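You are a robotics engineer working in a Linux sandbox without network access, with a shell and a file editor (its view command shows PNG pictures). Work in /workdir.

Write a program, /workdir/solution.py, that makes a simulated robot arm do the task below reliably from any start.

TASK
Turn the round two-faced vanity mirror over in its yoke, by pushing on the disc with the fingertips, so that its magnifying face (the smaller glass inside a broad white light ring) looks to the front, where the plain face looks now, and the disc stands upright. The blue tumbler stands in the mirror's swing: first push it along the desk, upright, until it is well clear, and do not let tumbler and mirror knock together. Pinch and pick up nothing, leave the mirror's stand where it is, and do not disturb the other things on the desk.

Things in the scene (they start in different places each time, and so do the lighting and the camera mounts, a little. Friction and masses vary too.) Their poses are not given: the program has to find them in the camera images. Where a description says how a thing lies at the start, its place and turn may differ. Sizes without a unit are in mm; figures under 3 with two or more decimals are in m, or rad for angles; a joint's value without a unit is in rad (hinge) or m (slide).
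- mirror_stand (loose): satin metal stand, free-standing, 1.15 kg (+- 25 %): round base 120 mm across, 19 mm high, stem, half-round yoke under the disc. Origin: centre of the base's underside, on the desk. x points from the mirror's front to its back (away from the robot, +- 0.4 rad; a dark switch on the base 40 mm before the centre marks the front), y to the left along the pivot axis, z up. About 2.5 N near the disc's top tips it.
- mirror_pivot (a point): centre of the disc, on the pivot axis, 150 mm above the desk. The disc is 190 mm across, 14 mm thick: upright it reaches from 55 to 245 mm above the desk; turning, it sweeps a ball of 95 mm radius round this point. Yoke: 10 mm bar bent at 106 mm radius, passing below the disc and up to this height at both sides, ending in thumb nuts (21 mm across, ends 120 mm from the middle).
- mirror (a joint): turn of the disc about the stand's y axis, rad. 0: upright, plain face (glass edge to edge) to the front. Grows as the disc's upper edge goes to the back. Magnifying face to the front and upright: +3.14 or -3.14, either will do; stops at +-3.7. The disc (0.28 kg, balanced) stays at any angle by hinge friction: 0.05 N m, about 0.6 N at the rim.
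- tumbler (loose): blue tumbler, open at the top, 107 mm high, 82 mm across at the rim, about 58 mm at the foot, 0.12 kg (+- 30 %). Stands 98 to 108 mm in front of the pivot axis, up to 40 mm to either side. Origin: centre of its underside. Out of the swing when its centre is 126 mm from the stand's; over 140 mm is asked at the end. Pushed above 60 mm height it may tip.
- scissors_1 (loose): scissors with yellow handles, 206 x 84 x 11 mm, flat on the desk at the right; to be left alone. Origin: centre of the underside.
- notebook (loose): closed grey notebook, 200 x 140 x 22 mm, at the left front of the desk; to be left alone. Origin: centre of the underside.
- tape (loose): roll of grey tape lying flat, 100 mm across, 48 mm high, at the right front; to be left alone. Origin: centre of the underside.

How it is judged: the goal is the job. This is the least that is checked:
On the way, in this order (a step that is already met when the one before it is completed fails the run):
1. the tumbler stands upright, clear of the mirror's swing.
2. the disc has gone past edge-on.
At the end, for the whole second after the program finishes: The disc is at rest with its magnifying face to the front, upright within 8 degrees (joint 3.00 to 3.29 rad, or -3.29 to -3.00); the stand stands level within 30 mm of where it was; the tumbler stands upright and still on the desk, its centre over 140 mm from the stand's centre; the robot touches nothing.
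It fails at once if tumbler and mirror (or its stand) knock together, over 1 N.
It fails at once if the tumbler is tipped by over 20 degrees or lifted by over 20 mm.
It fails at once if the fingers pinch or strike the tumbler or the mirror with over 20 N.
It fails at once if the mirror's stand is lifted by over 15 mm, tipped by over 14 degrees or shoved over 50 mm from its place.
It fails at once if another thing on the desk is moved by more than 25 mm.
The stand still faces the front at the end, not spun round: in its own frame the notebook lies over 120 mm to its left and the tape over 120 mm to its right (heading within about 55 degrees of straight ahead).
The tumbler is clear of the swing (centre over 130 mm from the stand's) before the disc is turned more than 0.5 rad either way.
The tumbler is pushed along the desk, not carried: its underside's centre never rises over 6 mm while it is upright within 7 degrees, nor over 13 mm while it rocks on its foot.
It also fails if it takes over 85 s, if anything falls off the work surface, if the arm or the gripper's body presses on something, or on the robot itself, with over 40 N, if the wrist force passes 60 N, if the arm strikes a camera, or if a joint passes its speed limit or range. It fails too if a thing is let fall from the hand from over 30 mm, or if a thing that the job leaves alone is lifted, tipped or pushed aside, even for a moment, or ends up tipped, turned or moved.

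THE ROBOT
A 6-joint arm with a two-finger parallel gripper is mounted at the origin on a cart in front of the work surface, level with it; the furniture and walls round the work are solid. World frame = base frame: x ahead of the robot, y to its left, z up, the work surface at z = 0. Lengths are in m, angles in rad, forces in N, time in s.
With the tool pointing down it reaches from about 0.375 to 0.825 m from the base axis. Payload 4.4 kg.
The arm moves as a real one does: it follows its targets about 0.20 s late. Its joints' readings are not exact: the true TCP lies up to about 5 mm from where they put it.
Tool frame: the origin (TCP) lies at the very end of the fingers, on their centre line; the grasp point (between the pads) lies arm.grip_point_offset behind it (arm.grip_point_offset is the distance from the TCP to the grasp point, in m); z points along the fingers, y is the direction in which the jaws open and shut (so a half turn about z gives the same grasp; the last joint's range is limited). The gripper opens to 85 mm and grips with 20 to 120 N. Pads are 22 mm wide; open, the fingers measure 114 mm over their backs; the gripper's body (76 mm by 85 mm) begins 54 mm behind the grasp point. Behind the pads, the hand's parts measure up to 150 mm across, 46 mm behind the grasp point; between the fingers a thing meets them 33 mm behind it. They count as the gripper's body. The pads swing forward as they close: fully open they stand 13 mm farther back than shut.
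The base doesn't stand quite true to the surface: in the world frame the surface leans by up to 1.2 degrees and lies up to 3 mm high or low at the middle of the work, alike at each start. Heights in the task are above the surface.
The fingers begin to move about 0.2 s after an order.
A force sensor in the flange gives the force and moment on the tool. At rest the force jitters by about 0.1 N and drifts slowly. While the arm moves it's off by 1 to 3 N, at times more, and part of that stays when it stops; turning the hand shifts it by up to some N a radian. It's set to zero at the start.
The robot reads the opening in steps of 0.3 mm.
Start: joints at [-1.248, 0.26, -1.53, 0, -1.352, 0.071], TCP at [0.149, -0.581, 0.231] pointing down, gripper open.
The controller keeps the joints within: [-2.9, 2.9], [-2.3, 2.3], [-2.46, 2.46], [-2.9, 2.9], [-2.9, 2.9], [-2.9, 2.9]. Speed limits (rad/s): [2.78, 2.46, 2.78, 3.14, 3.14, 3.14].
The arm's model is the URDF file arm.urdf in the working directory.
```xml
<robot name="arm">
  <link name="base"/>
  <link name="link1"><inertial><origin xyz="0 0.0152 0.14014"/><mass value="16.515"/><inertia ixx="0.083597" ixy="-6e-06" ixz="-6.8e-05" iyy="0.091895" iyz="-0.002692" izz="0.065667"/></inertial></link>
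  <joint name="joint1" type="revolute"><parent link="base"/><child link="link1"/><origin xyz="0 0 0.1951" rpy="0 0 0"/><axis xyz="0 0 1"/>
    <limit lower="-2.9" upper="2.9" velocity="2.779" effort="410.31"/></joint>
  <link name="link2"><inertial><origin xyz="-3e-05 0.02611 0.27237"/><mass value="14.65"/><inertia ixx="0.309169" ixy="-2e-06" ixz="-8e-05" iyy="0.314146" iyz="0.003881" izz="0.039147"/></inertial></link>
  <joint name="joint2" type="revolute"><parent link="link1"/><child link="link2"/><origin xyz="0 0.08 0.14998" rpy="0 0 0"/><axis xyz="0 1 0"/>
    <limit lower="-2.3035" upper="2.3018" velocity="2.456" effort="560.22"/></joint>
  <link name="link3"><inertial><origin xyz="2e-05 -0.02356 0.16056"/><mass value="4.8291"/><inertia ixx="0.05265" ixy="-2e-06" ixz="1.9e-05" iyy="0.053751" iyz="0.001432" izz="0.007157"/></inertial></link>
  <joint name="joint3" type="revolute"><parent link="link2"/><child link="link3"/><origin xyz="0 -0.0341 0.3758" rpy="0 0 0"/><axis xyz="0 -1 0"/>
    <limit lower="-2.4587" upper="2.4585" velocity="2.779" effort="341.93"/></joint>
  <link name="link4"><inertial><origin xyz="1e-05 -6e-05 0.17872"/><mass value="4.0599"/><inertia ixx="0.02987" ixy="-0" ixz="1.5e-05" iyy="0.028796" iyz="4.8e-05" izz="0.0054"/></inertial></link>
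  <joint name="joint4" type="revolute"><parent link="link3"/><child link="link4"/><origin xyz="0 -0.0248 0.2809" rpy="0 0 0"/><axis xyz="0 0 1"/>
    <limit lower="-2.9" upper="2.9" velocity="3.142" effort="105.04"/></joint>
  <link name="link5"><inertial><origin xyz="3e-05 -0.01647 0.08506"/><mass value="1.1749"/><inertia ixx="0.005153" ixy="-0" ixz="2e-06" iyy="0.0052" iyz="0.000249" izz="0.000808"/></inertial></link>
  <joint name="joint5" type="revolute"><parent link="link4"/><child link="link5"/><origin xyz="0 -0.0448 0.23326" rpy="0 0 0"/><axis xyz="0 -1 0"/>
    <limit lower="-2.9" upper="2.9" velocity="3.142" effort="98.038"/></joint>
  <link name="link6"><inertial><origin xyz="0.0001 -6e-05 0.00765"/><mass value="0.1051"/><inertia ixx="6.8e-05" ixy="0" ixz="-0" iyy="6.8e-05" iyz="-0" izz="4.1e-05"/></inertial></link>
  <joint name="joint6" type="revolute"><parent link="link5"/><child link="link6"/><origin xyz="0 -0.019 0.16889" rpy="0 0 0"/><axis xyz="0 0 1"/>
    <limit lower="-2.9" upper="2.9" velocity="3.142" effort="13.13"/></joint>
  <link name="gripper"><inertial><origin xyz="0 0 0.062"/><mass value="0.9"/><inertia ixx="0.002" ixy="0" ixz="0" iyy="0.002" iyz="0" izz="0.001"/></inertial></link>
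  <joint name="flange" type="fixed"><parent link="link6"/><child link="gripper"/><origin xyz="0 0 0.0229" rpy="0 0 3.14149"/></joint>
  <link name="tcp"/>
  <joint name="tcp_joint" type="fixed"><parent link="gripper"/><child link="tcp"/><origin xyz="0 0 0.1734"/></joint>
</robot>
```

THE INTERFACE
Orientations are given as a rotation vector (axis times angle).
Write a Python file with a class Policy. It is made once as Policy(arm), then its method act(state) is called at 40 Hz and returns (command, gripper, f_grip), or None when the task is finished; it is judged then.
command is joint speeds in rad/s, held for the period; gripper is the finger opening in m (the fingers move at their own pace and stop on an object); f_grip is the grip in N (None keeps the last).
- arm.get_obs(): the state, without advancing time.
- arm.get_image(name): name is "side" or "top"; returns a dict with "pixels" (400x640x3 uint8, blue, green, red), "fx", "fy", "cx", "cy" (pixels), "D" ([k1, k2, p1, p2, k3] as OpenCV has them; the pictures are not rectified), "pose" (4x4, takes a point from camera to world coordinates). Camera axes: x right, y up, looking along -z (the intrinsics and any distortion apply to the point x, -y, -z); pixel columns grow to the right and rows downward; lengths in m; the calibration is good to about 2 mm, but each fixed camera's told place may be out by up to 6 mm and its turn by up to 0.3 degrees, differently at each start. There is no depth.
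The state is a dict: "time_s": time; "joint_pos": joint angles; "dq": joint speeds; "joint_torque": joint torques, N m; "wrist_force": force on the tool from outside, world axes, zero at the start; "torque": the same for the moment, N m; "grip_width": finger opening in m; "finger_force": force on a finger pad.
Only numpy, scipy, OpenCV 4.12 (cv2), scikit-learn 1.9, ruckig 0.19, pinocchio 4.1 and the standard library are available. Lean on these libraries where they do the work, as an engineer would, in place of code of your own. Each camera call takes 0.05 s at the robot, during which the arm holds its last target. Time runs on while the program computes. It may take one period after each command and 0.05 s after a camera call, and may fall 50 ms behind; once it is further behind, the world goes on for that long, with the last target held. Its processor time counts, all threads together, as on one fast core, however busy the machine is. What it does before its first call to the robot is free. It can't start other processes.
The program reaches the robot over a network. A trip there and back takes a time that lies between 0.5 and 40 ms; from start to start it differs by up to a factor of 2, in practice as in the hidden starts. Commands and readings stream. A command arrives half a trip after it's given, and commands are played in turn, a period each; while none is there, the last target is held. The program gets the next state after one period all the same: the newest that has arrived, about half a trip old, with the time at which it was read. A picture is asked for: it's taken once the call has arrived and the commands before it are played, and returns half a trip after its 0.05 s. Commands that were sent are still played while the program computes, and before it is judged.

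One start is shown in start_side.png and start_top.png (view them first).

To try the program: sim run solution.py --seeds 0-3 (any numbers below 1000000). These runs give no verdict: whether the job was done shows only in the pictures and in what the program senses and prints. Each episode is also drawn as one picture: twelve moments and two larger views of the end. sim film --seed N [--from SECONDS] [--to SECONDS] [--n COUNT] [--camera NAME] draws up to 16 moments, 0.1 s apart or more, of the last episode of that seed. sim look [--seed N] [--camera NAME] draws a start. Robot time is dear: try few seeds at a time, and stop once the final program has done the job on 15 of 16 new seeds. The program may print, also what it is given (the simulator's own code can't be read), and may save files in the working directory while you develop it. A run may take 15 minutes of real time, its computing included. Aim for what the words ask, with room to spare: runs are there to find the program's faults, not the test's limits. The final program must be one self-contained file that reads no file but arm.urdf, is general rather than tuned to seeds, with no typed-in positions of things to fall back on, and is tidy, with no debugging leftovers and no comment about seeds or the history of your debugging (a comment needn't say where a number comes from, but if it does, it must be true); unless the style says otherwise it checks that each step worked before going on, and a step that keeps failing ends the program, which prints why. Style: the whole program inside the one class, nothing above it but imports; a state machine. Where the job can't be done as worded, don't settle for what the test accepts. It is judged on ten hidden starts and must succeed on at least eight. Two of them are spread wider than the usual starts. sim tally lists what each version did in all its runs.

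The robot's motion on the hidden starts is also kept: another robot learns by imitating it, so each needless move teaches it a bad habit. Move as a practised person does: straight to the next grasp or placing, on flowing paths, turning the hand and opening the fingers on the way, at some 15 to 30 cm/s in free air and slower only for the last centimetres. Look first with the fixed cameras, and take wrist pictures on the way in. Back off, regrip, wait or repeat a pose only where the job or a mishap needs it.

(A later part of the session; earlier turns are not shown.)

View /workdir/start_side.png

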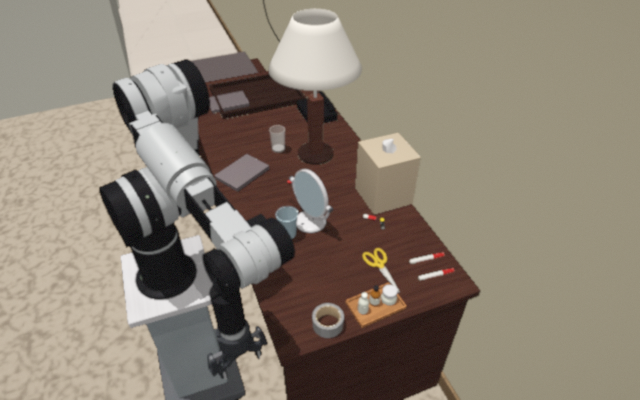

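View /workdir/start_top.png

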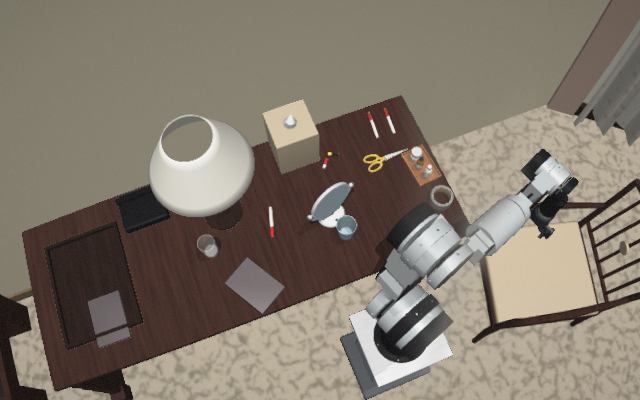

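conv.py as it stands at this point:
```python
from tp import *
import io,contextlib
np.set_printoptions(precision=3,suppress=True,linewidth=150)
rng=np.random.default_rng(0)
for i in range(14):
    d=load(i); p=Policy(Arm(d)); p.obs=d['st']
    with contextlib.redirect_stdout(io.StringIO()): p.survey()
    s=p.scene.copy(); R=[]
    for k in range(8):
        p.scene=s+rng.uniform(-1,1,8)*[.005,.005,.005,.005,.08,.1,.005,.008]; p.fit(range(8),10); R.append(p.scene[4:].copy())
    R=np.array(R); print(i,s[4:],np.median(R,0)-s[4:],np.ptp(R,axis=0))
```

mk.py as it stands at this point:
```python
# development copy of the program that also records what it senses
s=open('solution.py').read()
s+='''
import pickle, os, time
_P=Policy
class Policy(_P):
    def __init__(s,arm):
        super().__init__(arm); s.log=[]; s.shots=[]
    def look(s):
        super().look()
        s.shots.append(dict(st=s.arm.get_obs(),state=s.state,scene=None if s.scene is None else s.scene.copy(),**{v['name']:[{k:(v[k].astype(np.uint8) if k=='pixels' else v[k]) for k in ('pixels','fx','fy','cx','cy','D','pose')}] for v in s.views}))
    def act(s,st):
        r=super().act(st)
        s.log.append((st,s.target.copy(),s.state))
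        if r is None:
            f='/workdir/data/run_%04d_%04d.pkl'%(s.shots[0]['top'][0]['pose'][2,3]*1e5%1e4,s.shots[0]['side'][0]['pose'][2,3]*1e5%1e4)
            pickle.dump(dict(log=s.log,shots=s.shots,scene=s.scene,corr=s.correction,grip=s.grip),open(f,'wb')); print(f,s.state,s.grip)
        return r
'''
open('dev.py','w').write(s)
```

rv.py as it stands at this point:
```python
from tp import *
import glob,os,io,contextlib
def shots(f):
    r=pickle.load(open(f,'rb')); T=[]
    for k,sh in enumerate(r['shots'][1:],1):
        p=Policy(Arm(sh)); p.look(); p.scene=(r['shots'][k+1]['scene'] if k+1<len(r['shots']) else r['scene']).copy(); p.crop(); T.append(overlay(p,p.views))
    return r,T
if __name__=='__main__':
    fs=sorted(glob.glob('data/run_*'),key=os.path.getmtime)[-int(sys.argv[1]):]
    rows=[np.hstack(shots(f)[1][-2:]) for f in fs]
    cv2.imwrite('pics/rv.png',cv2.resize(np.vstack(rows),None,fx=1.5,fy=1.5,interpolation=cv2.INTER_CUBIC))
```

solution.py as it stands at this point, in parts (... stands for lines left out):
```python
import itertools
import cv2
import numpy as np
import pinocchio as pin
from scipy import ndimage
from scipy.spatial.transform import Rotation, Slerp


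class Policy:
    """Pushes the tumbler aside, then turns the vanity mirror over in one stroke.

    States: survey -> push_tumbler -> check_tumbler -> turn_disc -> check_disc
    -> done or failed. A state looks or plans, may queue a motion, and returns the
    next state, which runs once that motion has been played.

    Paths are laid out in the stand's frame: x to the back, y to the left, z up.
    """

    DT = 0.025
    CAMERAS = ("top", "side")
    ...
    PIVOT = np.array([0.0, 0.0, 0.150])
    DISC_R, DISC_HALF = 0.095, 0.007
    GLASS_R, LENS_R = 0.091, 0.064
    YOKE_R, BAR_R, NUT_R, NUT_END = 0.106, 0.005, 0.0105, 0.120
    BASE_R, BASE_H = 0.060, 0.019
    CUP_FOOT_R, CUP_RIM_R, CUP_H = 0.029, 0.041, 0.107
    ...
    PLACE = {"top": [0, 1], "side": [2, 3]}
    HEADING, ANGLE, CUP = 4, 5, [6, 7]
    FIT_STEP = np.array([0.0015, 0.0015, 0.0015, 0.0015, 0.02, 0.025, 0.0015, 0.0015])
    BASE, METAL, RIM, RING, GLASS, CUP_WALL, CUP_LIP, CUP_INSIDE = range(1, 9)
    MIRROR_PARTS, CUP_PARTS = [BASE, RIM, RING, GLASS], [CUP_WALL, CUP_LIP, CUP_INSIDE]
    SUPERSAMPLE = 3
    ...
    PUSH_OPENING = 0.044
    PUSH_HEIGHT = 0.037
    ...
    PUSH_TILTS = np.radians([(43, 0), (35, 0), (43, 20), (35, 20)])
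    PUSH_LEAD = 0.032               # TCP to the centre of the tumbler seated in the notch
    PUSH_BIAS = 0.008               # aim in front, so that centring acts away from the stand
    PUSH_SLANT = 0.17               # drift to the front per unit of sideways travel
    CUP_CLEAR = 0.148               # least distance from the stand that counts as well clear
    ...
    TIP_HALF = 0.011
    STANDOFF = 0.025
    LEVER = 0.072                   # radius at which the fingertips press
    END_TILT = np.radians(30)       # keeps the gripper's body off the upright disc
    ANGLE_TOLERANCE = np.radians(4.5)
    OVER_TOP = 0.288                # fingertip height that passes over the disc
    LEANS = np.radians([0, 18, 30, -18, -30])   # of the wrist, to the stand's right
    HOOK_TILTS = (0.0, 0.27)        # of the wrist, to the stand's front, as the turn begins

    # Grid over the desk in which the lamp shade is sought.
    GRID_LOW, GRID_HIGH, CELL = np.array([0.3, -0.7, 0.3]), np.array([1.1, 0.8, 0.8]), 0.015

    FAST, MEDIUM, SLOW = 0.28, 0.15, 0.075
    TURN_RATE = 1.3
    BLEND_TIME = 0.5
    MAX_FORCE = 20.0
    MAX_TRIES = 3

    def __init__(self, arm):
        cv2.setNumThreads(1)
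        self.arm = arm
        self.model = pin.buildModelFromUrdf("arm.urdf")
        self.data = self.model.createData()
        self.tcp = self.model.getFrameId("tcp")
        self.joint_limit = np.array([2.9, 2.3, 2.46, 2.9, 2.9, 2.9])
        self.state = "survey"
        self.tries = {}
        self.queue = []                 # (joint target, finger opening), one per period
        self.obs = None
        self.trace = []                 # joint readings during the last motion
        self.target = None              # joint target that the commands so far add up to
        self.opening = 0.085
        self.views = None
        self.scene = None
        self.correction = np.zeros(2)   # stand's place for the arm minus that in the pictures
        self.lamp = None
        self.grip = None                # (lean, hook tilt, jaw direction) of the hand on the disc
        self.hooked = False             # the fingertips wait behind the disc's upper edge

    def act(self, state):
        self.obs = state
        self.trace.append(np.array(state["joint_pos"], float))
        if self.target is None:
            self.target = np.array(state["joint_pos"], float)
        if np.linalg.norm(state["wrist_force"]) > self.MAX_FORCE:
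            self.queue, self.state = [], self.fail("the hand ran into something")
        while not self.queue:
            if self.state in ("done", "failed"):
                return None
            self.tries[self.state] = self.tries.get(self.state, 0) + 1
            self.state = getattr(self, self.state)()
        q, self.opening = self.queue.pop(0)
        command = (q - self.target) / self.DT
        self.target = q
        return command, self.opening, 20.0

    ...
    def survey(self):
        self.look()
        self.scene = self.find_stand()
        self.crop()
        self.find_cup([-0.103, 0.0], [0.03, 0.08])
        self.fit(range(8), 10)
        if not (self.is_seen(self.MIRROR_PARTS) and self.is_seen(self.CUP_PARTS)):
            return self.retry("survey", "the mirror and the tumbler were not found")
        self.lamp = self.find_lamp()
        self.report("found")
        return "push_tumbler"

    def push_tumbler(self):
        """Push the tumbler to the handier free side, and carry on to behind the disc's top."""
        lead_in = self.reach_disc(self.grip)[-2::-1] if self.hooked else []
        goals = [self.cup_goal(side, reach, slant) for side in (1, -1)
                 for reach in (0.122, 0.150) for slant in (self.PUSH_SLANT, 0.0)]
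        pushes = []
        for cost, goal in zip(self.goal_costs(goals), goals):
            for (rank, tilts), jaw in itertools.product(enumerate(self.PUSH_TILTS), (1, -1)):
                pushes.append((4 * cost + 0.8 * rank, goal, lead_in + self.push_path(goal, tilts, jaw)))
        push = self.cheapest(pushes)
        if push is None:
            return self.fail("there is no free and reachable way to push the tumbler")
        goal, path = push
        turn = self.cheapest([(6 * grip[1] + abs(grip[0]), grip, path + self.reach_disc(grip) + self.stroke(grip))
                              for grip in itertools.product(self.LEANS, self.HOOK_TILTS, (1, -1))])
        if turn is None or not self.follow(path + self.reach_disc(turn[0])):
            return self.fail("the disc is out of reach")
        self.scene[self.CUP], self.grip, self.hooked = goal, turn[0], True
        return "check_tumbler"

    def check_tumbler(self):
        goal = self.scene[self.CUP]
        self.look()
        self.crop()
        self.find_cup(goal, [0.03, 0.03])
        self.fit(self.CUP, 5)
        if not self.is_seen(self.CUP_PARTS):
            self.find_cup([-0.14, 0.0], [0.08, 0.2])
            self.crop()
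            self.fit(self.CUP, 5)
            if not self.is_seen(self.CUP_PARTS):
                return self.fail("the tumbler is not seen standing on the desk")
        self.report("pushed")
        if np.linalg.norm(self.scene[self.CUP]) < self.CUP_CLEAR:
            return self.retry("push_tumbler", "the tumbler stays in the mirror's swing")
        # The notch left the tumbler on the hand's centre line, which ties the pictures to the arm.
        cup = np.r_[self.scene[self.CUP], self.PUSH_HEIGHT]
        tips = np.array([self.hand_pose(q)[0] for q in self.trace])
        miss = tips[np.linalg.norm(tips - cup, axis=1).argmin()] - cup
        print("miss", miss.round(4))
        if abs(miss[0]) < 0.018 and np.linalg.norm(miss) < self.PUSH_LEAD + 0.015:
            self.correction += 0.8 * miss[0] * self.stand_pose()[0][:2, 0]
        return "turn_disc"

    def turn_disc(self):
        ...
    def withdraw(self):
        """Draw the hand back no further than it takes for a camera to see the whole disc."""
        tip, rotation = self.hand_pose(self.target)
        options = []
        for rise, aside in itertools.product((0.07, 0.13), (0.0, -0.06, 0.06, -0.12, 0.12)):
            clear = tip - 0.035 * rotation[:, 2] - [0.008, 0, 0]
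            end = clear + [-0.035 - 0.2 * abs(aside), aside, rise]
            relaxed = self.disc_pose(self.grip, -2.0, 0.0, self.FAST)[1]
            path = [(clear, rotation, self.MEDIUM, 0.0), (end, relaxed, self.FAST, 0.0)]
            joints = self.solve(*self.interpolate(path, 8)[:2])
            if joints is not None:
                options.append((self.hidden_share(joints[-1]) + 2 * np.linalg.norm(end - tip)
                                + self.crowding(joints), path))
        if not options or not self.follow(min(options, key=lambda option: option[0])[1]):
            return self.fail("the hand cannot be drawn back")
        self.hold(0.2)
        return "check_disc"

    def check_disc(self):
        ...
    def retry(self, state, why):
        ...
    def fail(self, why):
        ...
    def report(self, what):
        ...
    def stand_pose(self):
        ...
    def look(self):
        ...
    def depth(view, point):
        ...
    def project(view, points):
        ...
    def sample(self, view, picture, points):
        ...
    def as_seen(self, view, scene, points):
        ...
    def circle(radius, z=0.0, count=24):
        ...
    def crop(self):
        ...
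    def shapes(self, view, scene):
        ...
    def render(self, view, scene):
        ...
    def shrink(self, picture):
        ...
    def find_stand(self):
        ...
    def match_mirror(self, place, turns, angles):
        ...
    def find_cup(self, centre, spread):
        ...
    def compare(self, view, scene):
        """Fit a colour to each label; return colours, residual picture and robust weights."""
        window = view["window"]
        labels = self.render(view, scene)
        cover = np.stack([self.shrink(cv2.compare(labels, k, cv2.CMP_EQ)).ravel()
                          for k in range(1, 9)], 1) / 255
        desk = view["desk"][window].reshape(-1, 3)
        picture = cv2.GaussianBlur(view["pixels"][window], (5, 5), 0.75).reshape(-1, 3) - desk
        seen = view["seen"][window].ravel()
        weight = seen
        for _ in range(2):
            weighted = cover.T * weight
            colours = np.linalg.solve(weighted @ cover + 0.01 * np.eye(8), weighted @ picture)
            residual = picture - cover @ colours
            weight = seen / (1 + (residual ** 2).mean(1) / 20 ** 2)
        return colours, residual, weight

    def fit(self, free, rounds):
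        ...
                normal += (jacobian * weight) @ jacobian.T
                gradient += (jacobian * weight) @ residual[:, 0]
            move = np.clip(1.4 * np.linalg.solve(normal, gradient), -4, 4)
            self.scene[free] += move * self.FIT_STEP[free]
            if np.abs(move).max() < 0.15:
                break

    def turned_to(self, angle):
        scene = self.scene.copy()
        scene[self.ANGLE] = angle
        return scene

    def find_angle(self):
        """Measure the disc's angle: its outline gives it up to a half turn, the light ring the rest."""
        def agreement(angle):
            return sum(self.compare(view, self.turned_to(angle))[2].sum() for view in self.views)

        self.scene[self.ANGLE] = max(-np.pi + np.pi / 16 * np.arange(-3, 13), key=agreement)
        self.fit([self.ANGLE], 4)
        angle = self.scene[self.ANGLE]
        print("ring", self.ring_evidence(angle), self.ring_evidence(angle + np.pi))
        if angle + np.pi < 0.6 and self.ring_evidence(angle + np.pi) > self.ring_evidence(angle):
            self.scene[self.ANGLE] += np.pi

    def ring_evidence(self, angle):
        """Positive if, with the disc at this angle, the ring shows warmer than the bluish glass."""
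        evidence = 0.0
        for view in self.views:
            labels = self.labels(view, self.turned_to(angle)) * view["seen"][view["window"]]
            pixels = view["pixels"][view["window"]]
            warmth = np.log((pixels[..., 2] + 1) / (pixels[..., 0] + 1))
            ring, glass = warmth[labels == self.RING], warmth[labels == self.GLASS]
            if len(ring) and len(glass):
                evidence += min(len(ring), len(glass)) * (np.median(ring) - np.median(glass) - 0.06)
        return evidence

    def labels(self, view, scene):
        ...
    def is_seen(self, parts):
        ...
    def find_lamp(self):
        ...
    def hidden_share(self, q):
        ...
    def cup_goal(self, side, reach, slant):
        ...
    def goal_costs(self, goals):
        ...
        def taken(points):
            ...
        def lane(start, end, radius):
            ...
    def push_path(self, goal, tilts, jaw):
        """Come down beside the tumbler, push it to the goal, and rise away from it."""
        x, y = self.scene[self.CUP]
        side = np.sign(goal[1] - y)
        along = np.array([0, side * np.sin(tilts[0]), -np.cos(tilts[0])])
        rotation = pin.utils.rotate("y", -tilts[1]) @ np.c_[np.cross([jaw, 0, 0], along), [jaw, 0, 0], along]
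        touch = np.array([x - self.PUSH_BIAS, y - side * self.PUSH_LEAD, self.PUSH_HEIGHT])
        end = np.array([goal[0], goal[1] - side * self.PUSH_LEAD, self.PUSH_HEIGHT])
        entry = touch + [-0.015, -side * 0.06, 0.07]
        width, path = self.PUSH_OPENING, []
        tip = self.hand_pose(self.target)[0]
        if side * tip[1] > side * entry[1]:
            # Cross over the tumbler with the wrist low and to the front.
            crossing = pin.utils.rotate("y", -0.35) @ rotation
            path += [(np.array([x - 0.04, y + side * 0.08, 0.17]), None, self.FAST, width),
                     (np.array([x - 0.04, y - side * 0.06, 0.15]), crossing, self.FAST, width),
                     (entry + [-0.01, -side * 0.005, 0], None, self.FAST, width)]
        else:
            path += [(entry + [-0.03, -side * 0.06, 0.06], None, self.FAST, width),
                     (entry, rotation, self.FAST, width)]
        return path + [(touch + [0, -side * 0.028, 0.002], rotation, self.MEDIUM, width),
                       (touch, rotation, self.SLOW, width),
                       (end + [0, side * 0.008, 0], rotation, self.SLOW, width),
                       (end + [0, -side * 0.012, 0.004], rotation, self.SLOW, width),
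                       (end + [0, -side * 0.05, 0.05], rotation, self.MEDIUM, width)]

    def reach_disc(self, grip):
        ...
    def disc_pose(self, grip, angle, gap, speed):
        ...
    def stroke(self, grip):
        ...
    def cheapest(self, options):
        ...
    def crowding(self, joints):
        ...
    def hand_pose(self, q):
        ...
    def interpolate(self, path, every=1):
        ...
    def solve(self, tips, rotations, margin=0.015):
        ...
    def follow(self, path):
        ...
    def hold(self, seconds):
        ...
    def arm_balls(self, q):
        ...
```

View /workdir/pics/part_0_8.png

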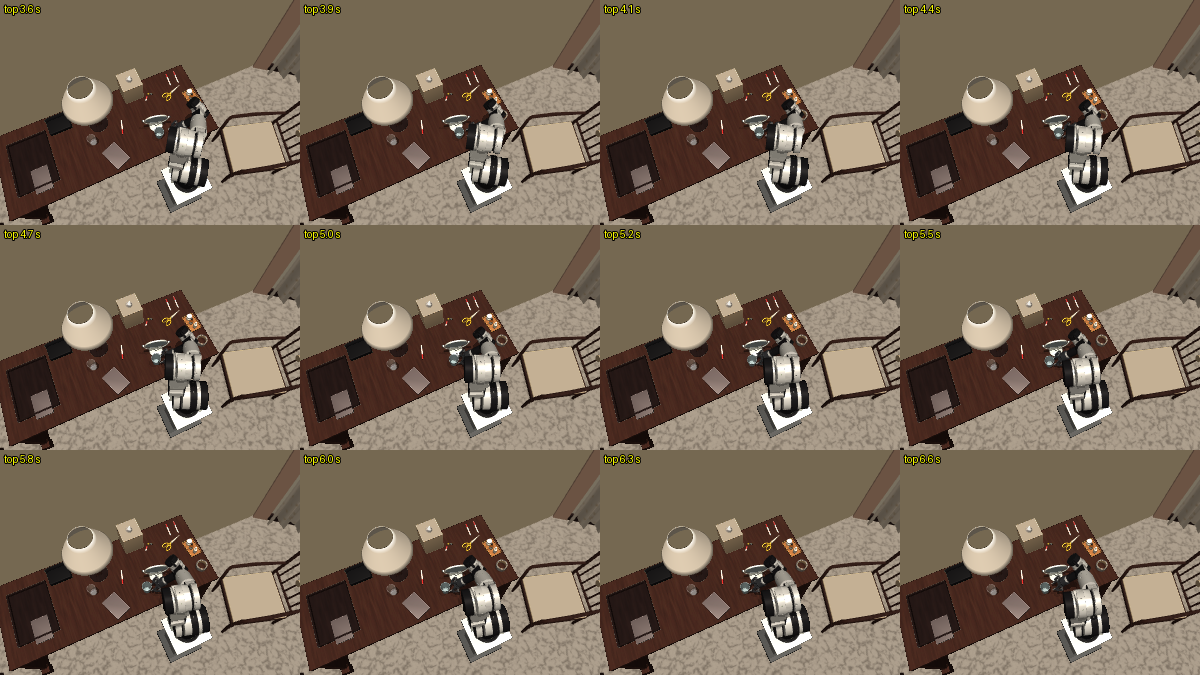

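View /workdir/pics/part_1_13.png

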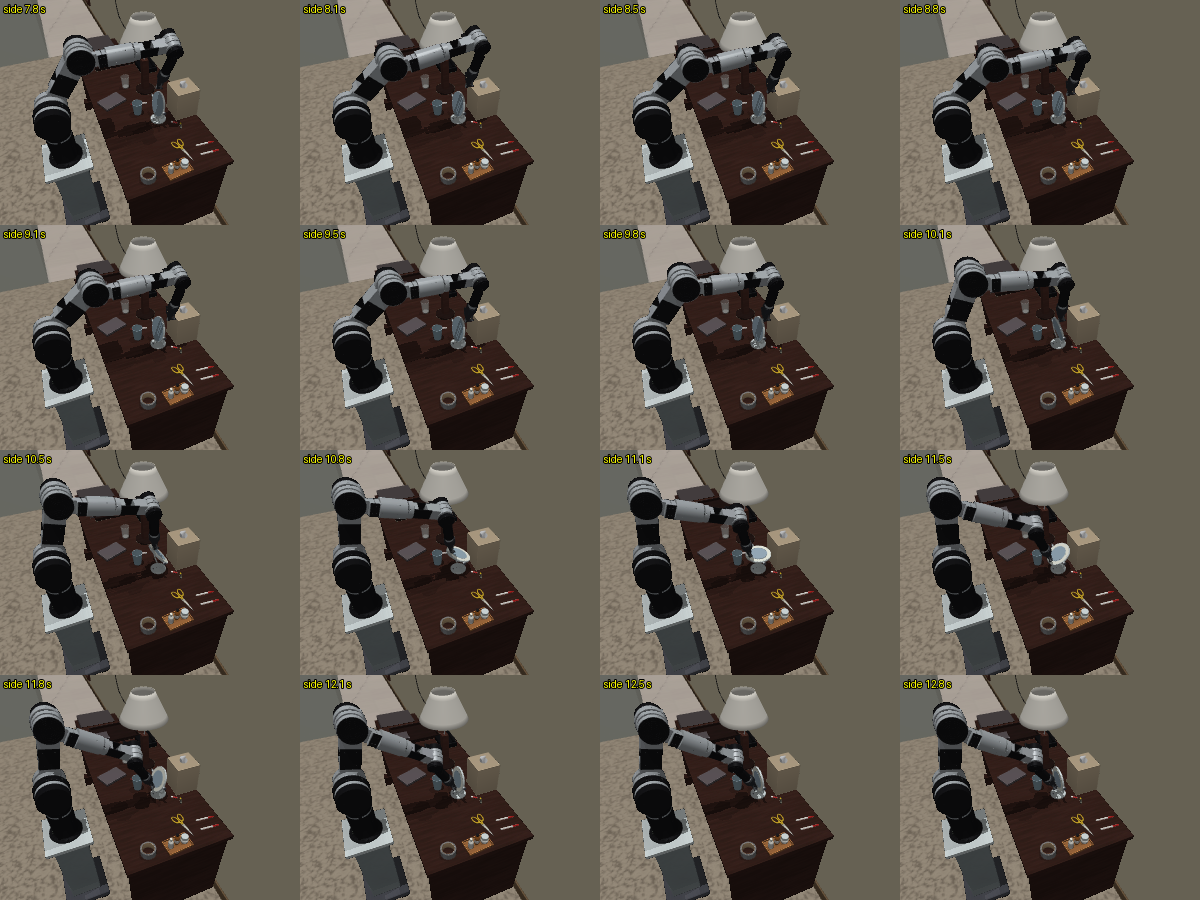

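```bash
cd /workdir; export OMP_NUM_THREADS=1; python - <<'E'
s=open('solution.py').read()
s=s.replace('''            colours = np.linalg.solve(weighted @ cover + 0.01 * np.eye(8), weighted @ picture)
''','''            # A label that covers next to nothing falls back to mid grey.
            colours = np.linalg.solve(weighted @ cover + np.eye(8), weighted @ picture + 90.0)
''')
s=s.replace("if side * tip[1] > side * entry[1]:","if side * (tip[1] - y) > 0.1:")
s=s.replace('''        print("miss", miss.round(4))\n''','').replace('''        print("ring", self.ring_evidence(angle), self.ring_evidence(angle + np.pi))\n''','')
open('solution.py','w').write(s)
E
python conv.py; python mk.py
cat > fault.py <<'E'
import sys
s=open('dev.py').read()
open('f1.py','w').write(s+'''
_Q=Policy
class Policy(_Q):
    # first push too short; first stroke misses the disc; second stops early
    def cup_goal(s,side,reach,slant):
        return super().cup_goal(side,0.05 if s.tries['push_tumbler']==1 else reach,slant)
    def stroke(s,grip):
        p=super().stroke(grip)
        if s.state=='turn_disc' and s.tries['turn_disc']==1: return p[:-3]
        return p
''')
open('f2.py','w').write(s+'''
_Q=Policy
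class Policy(_Q):
    # push to the right only; first stroke goes too far
    def cup_goal(s,side,reach,slant): return super().cup_goal(-1,reach,slant)
    def stroke(s,grip):
        p=super().stroke(grip)
        if s.state=='turn_disc' and s.tries['turn_disc']==1: p.append(s.disc_pose(grip,-3.32,0,0.05))
        return p
''')
E
python fault.py; sim run f1.py --seeds 2 | grep -v printed; sim run f2.py --seeds 3 | grep -v printed
```

```text
0 [-0.233  0.076 -0.1    0.032] [ 0.001  0.002 -0.    -0.   ] [0.001 0.003 0.    0.   ]
1 [ 0.927  0.049 -0.106 -0.006] [0.001 0.001 0.    0.   ] [0.003 0.001 0.    0.   ]
2 [ 0.07  -0.074 -0.102  0.017] [-0. -0. -0. -0.] [0.002 0.002 0.    0.   ]
3 [-0.141  0.152 -0.107 -0.007] [-0.    -0.001  0.     0.   ] [0.002 0.002 0.    0.001]
4 [-0.474  0.229 -0.102 -0.01 ] [ 0.001  0.     0.    -0.   ] [0.003 0.001 0.    0.   ]
5 [-0.211 -0.19  -0.109 -0.011] [ 0.001  0.     0.    -0.   ] [0.051 0.051 0.001 0.006]
6 [ 0.022  0.125 -0.098  0.01 ] [-0.    -0.002 -0.    -0.   ] [0.002 0.003 0.    0.   ]
7 [-0.783  0.19  -0.105  0.028] [0.002 0.001 0.    0.   ] [0.004 0.008 0.001 0.001]
8 [-0.249 -0.154 -0.099 -0.009] [-0.     0.001  0.     0.   ] [0.002 0.002 0.001 0.   ]
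9 [-0.014 -0.214 -0.102  0.032] [-0.    -0.001 -0.     0.   ] [0.002 0.001 0.    0.   ]
10 [-0.055 -0.001 -0.103 -0.028] [-0.001  0.001  0.    -0.   ] [0.001 0.004 0.    0.   ]
11 [-0.56   0.181 -0.111  0.026] [0.062 0.084 0.003 0.007] [0.066 0.094 0.003 0.007]
12 [-0.536  0.244 -0.105 -0.023] [-0.002  0.     0.    -0.   ] [0.008 0.003 0.001 0.001]
13 [-0.01   0.264 -0.108  0.035] [ 0.    -0.002  0.    -0.   ] [0.002 0.005 0.    0.   ]
seed 2: ran (23.84 s, 1.17 s of it while the program computed)
  peaks (forces smoothed over 0.04 s; joint_speed as a share of its limit): {'wrist_N': 1.58, 'joint_speed': 0.31}
      0.0 s found: stand (0.562, 0.074) heading 0.07, disc -0.073 rad, tumbler [-0.102  0.017] from the stand
      7.4 s pushed: stand (0.562, 0.074) heading 0.07, disc -0.073 rad, tumbler [-0.105  0.063] from the stand
     14.1 s pushed: stand (0.562, 0.074) heading 0.07, disc -0.073 rad, tumbler [-0.111  0.129] from the stand
     18.6 s turned: stand (0.554, 0.073) heading 0.07, disc -2.679 rad, tumbler [-0.111  0.13 ] from the stand
     22.3 s turned: stand (0.554, 0.074) heading 0.07, disc -3.192 rad, tumbler [-0.111  0.13 ] from the stand
    /workdir/data/run_6244_2477.pkl done (np.float64(0.3141592653589793), 0.0, -1)
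seed 2 drawn, picture: /workdir/pics/film_23_2.png
1 run
seed 3: ran (18.75 s, 0.82 s of it while the program computed)
  peaks (forces smoothed over 0.04 s; joint_speed as a share of its limit): {'wrist_N': 30.06, 'joint_speed': 0.43}
      0.0 s found: stand (0.660, -0.116) heading -0.14, disc 0.152 rad, tumbler [-0.107 -0.006] from the stand
      8.9 s pushed: stand (0.660, -0.116) heading -0.14, disc 0.152 rad, tumbler [-0.128 -0.128] from the stand
     14.0 s turned: stand (0.655, -0.113) heading -0.15, disc -0.222 rad, tumbler [-0.127 -0.129] from the stand
    Giving up: the hand ran into something.
    /workdir/data/run_5743_2134.pkl failed (np.float64(0.0), 0.0, -1)
seed 3 drawn, picture: /workdir/pics/film_24_3.png
1 run
```

```bash
cd /workdir; python rv.py 1; sim film --seed 3 --from 11.5 --to 18 --n 16 --camera side; python - <<'E'
from rv import *
np.set_printoptions(precision=2,suppress=True,linewidth=150)
r=pickle.load(open('data/run_5743_2134.pkl','rb')); p=Policy(Arm(r['shots'][-1])); p.scene=r['scene'].copy()
for st,t,s in r['log'][440::6]+r['log'][-8:]: print('%.2f'%st['time_s'],s[:9],(p.hand_pose(st['joint_pos'])[0]*1e3).round(1),st['joint_pos'],st['wrist_force'],'%.1f'%(st['finger_force']))
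p.look();p.crop(); print(p.ring_evidence(-.222),p.ring_evidence(-.222-np.pi))
for a in -np.pi + np.pi / 16 * np.arange(-3, 18): print(round(a,2),[p.compare(v,p.turned_to(a))[2].sum().round() for v in p.views])
E
```

View /workdir/pics/rv.png

```text
picture: /workdir/pics/part_2_3.png
11.86 withdraw [-47.1  -5.  101.5] [-0.1   0.09 -2.08 -0.03 -0.51  0.07] [-1.34  0.56 -0.73] 0.5
12.01 withdraw [-36.6  -5.2  92.1] [-0.1   0.12 -2.09 -0.04 -0.45  0.08] [-1.63  0.19 -0.71] 0.5
12.16 withdraw [-27.5  -5.3  85.8] [-0.1   0.14 -2.09 -0.05 -0.4   0.09] [-1.64 -0.13  0.15] 0.4
12.31 withdraw [-23.6  -4.4  76.9] [-0.1   0.17 -2.08 -0.05 -0.38  0.09] [-2.89  0.17  0.01] 0.4
12.46 withdraw [-14.4  -2.8  75. ] [-0.1   0.19 -2.06 -0.06 -0.37  0.09] [-1.95 -0.59 -1.71] 0.4
12.61 withdraw [-9.3 -2.1 75.6] [-0.1   0.2  -2.05 -0.06 -0.37  0.09] [-1.75  0.08 -1.72] 0.4
12.76 check_dis [-8.9 -2.  75.8] [-0.1   0.2  -2.05 -0.06 -0.37  0.09] [-2.57 -0.28 -1.4 ] 0.4
12.91 check_dis [-8.9 -2.  75.9] [-0.1   0.2  -2.05 -0.06 -0.37  0.09] [-2.11 -0.17 -1.41] 0.4
13.06 check_dis [-7.3 -1.7 80.3] [-0.1   0.19 -2.05 -0.06 -0.37  0.09] [-0.63 -0.33 -1.02] 0.3
13.21 check_dis [-17.1  -1.   91.9] [-0.1   0.15 -2.07 -0.06 -0.4   0.09] [-1.77  0.49 -1.33] 0.0
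13.36 check_dis [-33.8   6.1 112. ] [-0.08  0.09 -2.08 -0.06 -0.47  0.11] [-0.88 -0.98  0.66] 0.0
13.51 check_dis [-55.6  23.  133.5] [-0.04  0.03 -2.08 -0.07 -0.6   0.15] [-0.63  0.68 -2.27] 0.0
13.66 check_dis [-68.3  43.1 159.9] [-0.   -0.01 -2.04 -0.08 -0.73  0.18] [-1.23  0.07  0.25] 0.0
13.81 check_dis [-74.9  54.7 175.2] [ 0.02 -0.02 -2.01 -0.08 -0.8   0.2 ] [-1.65 -0.7   0.31] 0.0
13.96 check_dis [-79.9  56.9 177. ] [ 0.03 -0.02 -2.   -0.08 -0.82  0.21] [-1.25  0.14 -0.25] 0.0
14.40 withdraw [-80.8  57.4 177.3] [ 0.03 -0.02 -1.99 -0.08 -0.84  0.21] [-0.94 -0.53 -0.9 ] 0.0
14.55 withdraw [-81.8  57.2 176.4] [ 0.03 -0.02 -1.99 -0.08 -0.84  0.21] [-1.23 -0.1  -0.69] 0.0
14.70 withdraw [-88.2  52.1 175.8] [ 0.02 -0.02 -1.99 -0.07 -0.86  0.19] [-1.14  0.98 -0.76] 0.0
14.85 withdraw [-103.    32.8  184.1] [-0.02 -0.05 -1.99 -0.05 -0.91  0.14] [-2.32 -1.47 -0.04] 0.0
15.00 withdraw [-116.2   11.7  203. ] [-0.06 -0.07 -1.97 -0.03 -1.    0.09] [-2.41 -0.17 -2.06] 0.0
15.15 withdraw [-107.1    2.1  237.6] [-0.09 -0.05 -1.87 -0.02 -1.1   0.06] [-0.91  0.7   1.35] 0.0
15.30 withdraw [-83.5   0.2 269.5] [-0.09  0.03 -1.72 -0.01 -1.21  0.05] [-2.35 -1.52 -0.05] 0.0
15.45 withdraw [-51.7  -0.  286.6] [-0.1   0.16 -1.55 -0.01 -1.3   0.05] [-3.06  0.56  0.94] 0.0
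15.60 withdraw [-14.6  -0.1 289.9] [-0.1   0.3  -1.37 -0.01 -1.38  0.04] [-0.53  0.62 -1.59] 0.0
15.75 withdraw [ 14.   -0.1 277.9] [-0.11  0.41 -1.25 -0.01 -1.42  0.04] [-0.08 -0.44  0.07] 0.0
15.90 withdraw [ 19.4  -0.  258.6] [-0.11  0.45 -1.23 -0.   -1.42  0.04] [-2.39  0.26 -0.96] 0.0
16.05 withdraw [ 20.6   0.1 246.8] [-0.11  0.45 -1.26 -0.   -1.39  0.04] [-1.34 -0.29 -1.1 ] 0.0
16.20 withdraw [ 12.6  -0.1 233.4] [-0.11  0.44 -1.3  -0.   -1.36  0.04] [-0.82  0.17 -0.65] 0.0
16.35 withdraw [  3.5  -0.3 227.7] [-0.11  0.42 -1.34 -0.   -1.34  0.04] [-0.76 -0.29 -0.75] 0.0
16.50 withdraw [ -6.4  -0.7 225.7] [-0.11  0.38 -1.4  -0.   -1.31  0.04] [-1.51 -0.04  0.1 ] 0.0
16.65 withdraw [-19.1  -1.2 223. ] [-0.11  0.32 -1.47 -0.   -1.27  0.04] [-0.56 -0.3   0.14] 0.3
16.80 withdraw [-33.4  -1.8 218.9] [-0.11  0.26 -1.57 -0.   -1.21  0.04] [ 3.86 -0.27  7.56] 4.0
16.95 withdraw [-46.   -2.3 212.9] [-0.11  0.19 -1.65 -0.   -1.14  0.05] [ 2.2   0.36 10.47] 4.4
17.10 withdraw [-57.3  -1.8 202.2] [-0.11  0.14 -1.74 -0.   -1.07  0.05] [ 2.09  0.16 11.29] 4.8
17.25 withdraw [-66.   -1.8 188.5] [-0.1   0.1  -1.82 -0.01 -1.    0.05] [ 0.99 -1.52 11.55] 5.6
17.40 withdraw [-71.2  -2.  173.6] [-0.1   0.07 -1.88 -0.01 -0.93  0.06] [-0.72 -0.9  16.66] 7.7
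17.27 withdraw [-67.1  -1.8 186.1] [-0.1   0.1  -1.83 -0.01 -0.99  0.05] [ 1.18 -1.87 11.59] 5.8
17.30 withdraw [-68.2  -1.9 183.6] [-0.1   0.09 -1.84 -0.01 -0.98  0.05] [ 0.76 -0.95 13.  ] 6.0
17.32 withdraw [-69.1  -1.9 181.1] [-0.1   0.09 -1.85 -0.01 -0.97  0.05] [ 0.86 -1.54 14.1 ] 6.3
17.35 withdraw [-69.9  -1.9 178.6] [-0.1   0.08 -1.86 -0.01 -0.95  0.06] [ 0.36 -1.03 15.49] 6.7
17.38 withdraw [-70.6  -1.9 176.1] [-0.1   0.08 -1.87 -0.01 -0.94  0.06] [ 0.52 -1.39 16.23] 7.1
17.40 withdraw [-71.2  -2.  173.6] [-0.1   0.07 -1.88 -0.01 -0.93  0.06] [-0.72 -0.9  16.66] 7.7
17.43 withdraw [-71.7  -2.  171. ] [-0.1   0.07 -1.89 -0.01 -0.92  0.06] [-1.72 -1.15 19.06] 8.4
17.45 failed [-72.1  -2.  168.5] [-0.1   0.07 -1.9  -0.01 -0.9   0.06] [-1.16 -0.81 20.67] 9.3
0.0 -0.7331648
-3.73 [np.float64(3581.0), np.float64(6951.0)]
-3.53 [np.float64(3576.0), np.float64(7176.0)]
-3.34 [np.float64(3612.0), np.float64(7220.0)]
-3.14 [np.float64(3557.0), np.float64(7075.0)]
-2.95 [np.float64(3548.0), np.float64(6953.0)]
-2.75 [np.float64(3482.0), np.float64(6770.0)]
-2.55 [np.float64(3455.0), np.float64(6674.0)]
-2.36 [np.float64(3456.0), np.float64(6625.0)]
-2.16 [np.float64(3466.0), np.float64(6618.0)]
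-1.96 [np.float64(3471.0), np.float64(6630.0)]
-1.77 [np.float64(3470.0), np.float64(6673.0)]
-1.57 [np.float64(3465.0), np.float64(6733.0)]
-1.37 [np.float64(3460.0), np.float64(6791.0)]
-1.18 [np.float64(3466.0), np.float64(6812.0)]
-0.98 [np.float64(3512.0), np.float64(6839.0)]
-0.79 [np.float64(3576.0), np.float64(6886.0)]
-0.59 [np.float64(3581.0), np.float64(6976.0)]
-0.39 [np.float64(3576.0), np.float64(7176.0)]
-0.2 [np.float64(3612.0), np.float64(7214.0)]
0.0 [np.float64(3557.0), np.float64(7077.0)]
0.2 [np.float64(3545.0), np.float64(6991.0)]
```

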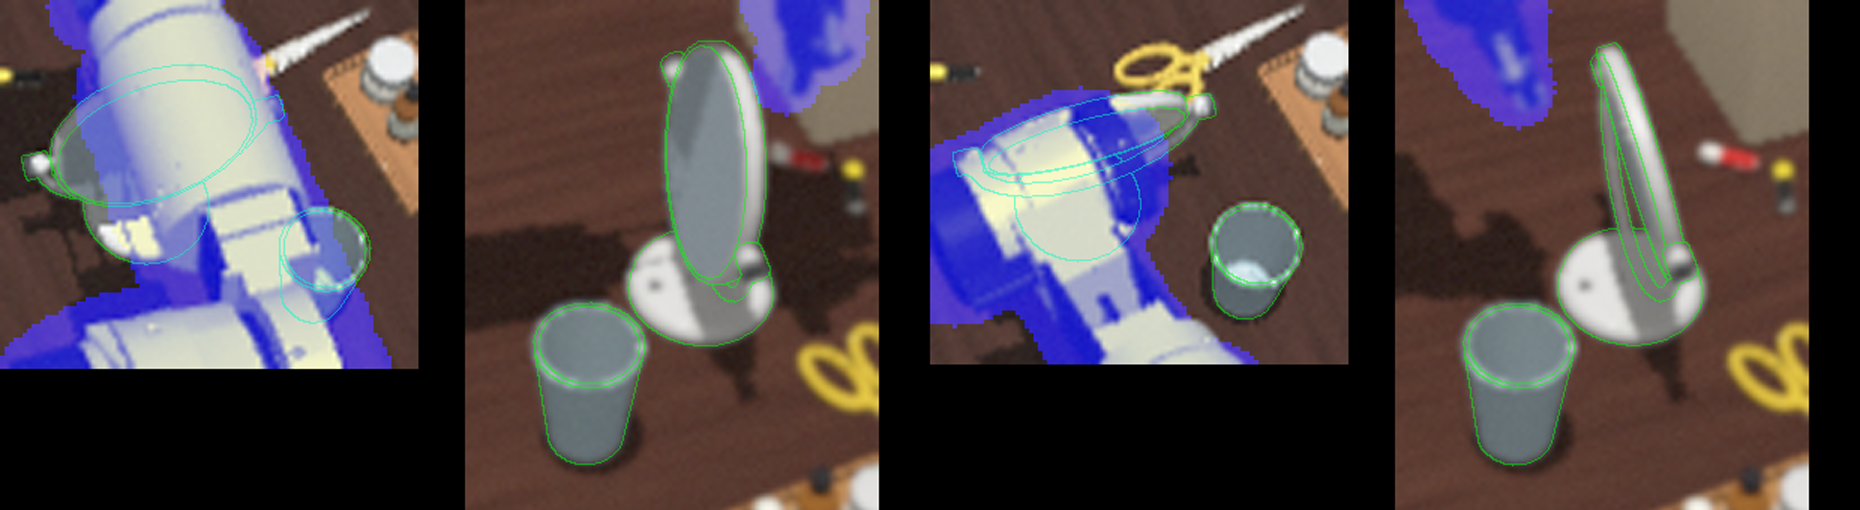

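```bash
cd /workdir; export OMP_NUM_THREADS=1; python - <<'E'
import pickle,glob,numpy as np
for f in glob.glob('data/run_*'):
    r=pickle.load(open(f,'rb')); L=r['log']
    F=np.array([st['finger_force'] for st,t,s in L if s=='withdraw'])[:140]; G=np.array([st['finger_force'] for st,t,s in L[:100]])
    W=np.array([np.linalg.norm(st['wrist_force']) for st,t,s in L])
    print(f,'end of stroke',np.percentile(F[-40:],[0,50,100]).round(2),'max %.2f free %.3f'%(F.max(),G.max()),'push max %.2f'%max(st['finger_force'] for st,t,s in L if s=='check_tumbler'),'W %.1f'%W.max())
s=open('solution.py').read()
s=s.replace('''        self.fit(range(8), 10)
        if not (self''','''        self.fit_with_restarts()
        if not (self''')
s=s.replace('''    def turned_to(''','''    def fit_with_restarts(self):
        """Fit the whole scene; a disc seen nearly edge-on can trap the fit, so nudge it both ways."""
        self.fit(range(8), 10)
        scenes = [self.scene]
        for nudge in (0.08, -0.08):
            self.scene = scenes[0].copy()
            self.scene[[self.HEADING, self.ANGLE]] += nudge
            self.fit(range(8), 8)
            scenes.append(self.scene)
        self.scene = max(scenes, key=self.agreement)

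    def agreement(self, scene):
        return sum(self.compare(view, scene)[2].sum() for view in self.views)

    def turned_to(''')
a=s.index('    def find_angle'); b=s.index('    def ring_evidence')
s=s[:a]+'''    def find_angle(self):
        """Measure the disc's angle. Its outline gives it up to a half turn; it counts as turned
        over unless the fingers missed it and the light ring is not at the front."""
        self.scene = max(map(self.turned_to, -np.pi + np.pi / 16 * np.arange(-3, 13)), key=self.agreement)
        self.fit([self.ANGLE], 4)
        angle = self.scene[self.ANGLE]
        if (not self.carried_round and angle + np.pi < 0.6
                and self.ring_evidence(angle + np.pi) > self.ring_evidence(angle) + 3):
            self.scene[self.ANGLE] += np.pi

'''+s[b:]
s=s.replace("self.trace = []                 # joint readings during the last motion","self.trace = []                 # (joint angles, pad force) read during the last motion")
s=s.replace('''self.trace.append(np.array(state["joint_pos"], float))''','''self.trace.append((np.array(state["joint_pos"], float), state["finger_force"]))''').replace("for q in self.trace]","for q, _ in self.trace]")
s=s.replace('''behind the disc's upper edge
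''','''behind the disc's upper edge
        self.carried_round = False      # the pads felt the disc at the end of a stroke
''',1)
s=s.replace('''        tip, rotation = self.hand_pose(self.target)
        options = []
''','''        self.carried_round |= max(force for _, force in self.trace[-20:]) > self.TOUCH_FORCE
        tip, rotation = self.hand_pose(self.target)
        options = []
''').replace("    MAX_FORCE = 20.0\n","    TOUCH_FORCE = 0.1\n    MAX_FORCE = 20.0\n")
open('solution.py','w').write(s)
E
python conv.py | sed -n '6p;12p'; python mk.py; python fault.py; cat > f3.py <<'E'
E
python - <<'E'
open('/workdir/f3.py','w').write(open('/workdir/dev.py').read()+'''
_Q=Policy
class Policy(_Q):
    # first stroke goes over the top without touching the disc
    def stroke(s,grip):
        p=super().stroke(grip)
        if s.state=='turn_disc' and s.tries['turn_disc']==1:
            return s.reach_disc(grip)[-2::-1]+[s.disc_pose(grip,-np.pi,0.04,0.2)]
        return p
''')
E
sim run f2.py --seeds 3 | grep -v printed; sim run f3.py --seeds 6 | grep -v printed
```

```text
data/run_5205_2356.pkl end of stroke [0.38 0.41 0.51] max 0.51 free 0.000 push max 0.60 W 6.5
data/run_6016_1557.pkl end of stroke [0.36 0.44 0.55] max 1.01 free 0.000 push max 0.30 W 5.7
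data/run_5743_2134.pkl end of stroke [0.38 0.45 0.58] max 0.58 free 0.000 push max 0.36 W 20.7
data/run_3823_0637.pkl end of stroke [0.36 0.42 0.54] max 0.54 free 0.000 push max 0.27 W 6.8
data/run_3368_2969.pkl end of stroke [0.35 0.4  0.44] max 0.65 free 0.000 push max 0.29 W 7.1
data/run_3046_0053.pkl end of stroke [0.39 0.43 0.55] max 0.55 free 0.000 push max 0.75 W 5.0
data/run_6244_2477.pkl end of stroke [0.   0.   0.54] max 0.60 free 0.000 push max 0.48 W 4.2
data/run_4016_1082.pkl end of stroke [0.35 0.42 0.53] max 0.80 free 0.000 push max 0.51 W 5.3
data/run_3148_1143.pkl end of stroke [0.38 0.43 0.61] max 0.61 free 0.000 push max 0.44 W 5.1
data/run_3028_3020.pkl end of stroke [0.36 0.42 0.55] max 0.55 free 0.000 push max 0.70 W 4.8
5 [-0.211 -0.19  -0.109 -0.011] [ 0.001  0.     0.    -0.   ] [0.051 0.051 0.001 0.006]
11 [-0.496  0.265 -0.108  0.033] [-0.001 -0.001 -0.    -0.   ] [0.003 0.001 0.    0.001]
seed 3: ran (18.92 s, 1.03 s of it while the program computed)
  peaks (forces smoothed over 0.04 s; joint_speed as a share of its limit): {'wrist_N': 1.79, 'joint_speed': 0.32}
      0.0 s found: stand (0.660, -0.116) heading -0.14, disc 0.151 rad, tumbler [-0.107 -0.007] from the stand
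      9.0 s pushed: stand (0.660, -0.116) heading -0.14, disc 0.151 rad, tumbler [-0.129 -0.128] from the stand
     14.1 s turned: stand (0.655, -0.113) heading -0.14, disc -3.372 rad, tumbler [-0.128 -0.128] from the stand
     17.3 s turned: stand (0.656, -0.115) heading -0.14, disc -3.170 rad, tumbler [-0.129 -0.13 ] from the stand
    /workdir/data/run_5743_2134.pkl done (np.float64(0.0), 0.0, -1)
seed 3 drawn, picture: /workdir/pics/film_25_3.png
1 run
seed 6: ran (19.8 s, 1.1 s of it while the program computed)
  peaks (forces smoothed over 0.04 s; joint_speed as a share of its limit): {'wrist_N': 2.0, 'joint_speed': 0.45}
      0.0 s found: stand (0.588, -0.120) heading 0.02, disc 0.123 rad, tumbler [-0.098  0.01 ] from the stand
      8.2 s pushed: stand (0.588, -0.120) heading 0.02, disc 0.123 rad, tumbler [-0.117  0.121] from the stand
     11.9 s turned: stand (0.581, -0.121) heading 0.02, disc 0.130 rad, tumbler [-0.116  0.12 ] from the stand
     18.2 s turned: stand (0.581, -0.120) heading 0.03, disc -3.181 rad, tumbler [-0.115  0.12 ] from the stand
    /workdir/data/run_6099_3058.pkl done (np.float64(0.0), 0.0, -1)
seed 6 drawn, picture: /workdir/pics/film_26_6.png
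1 run
```

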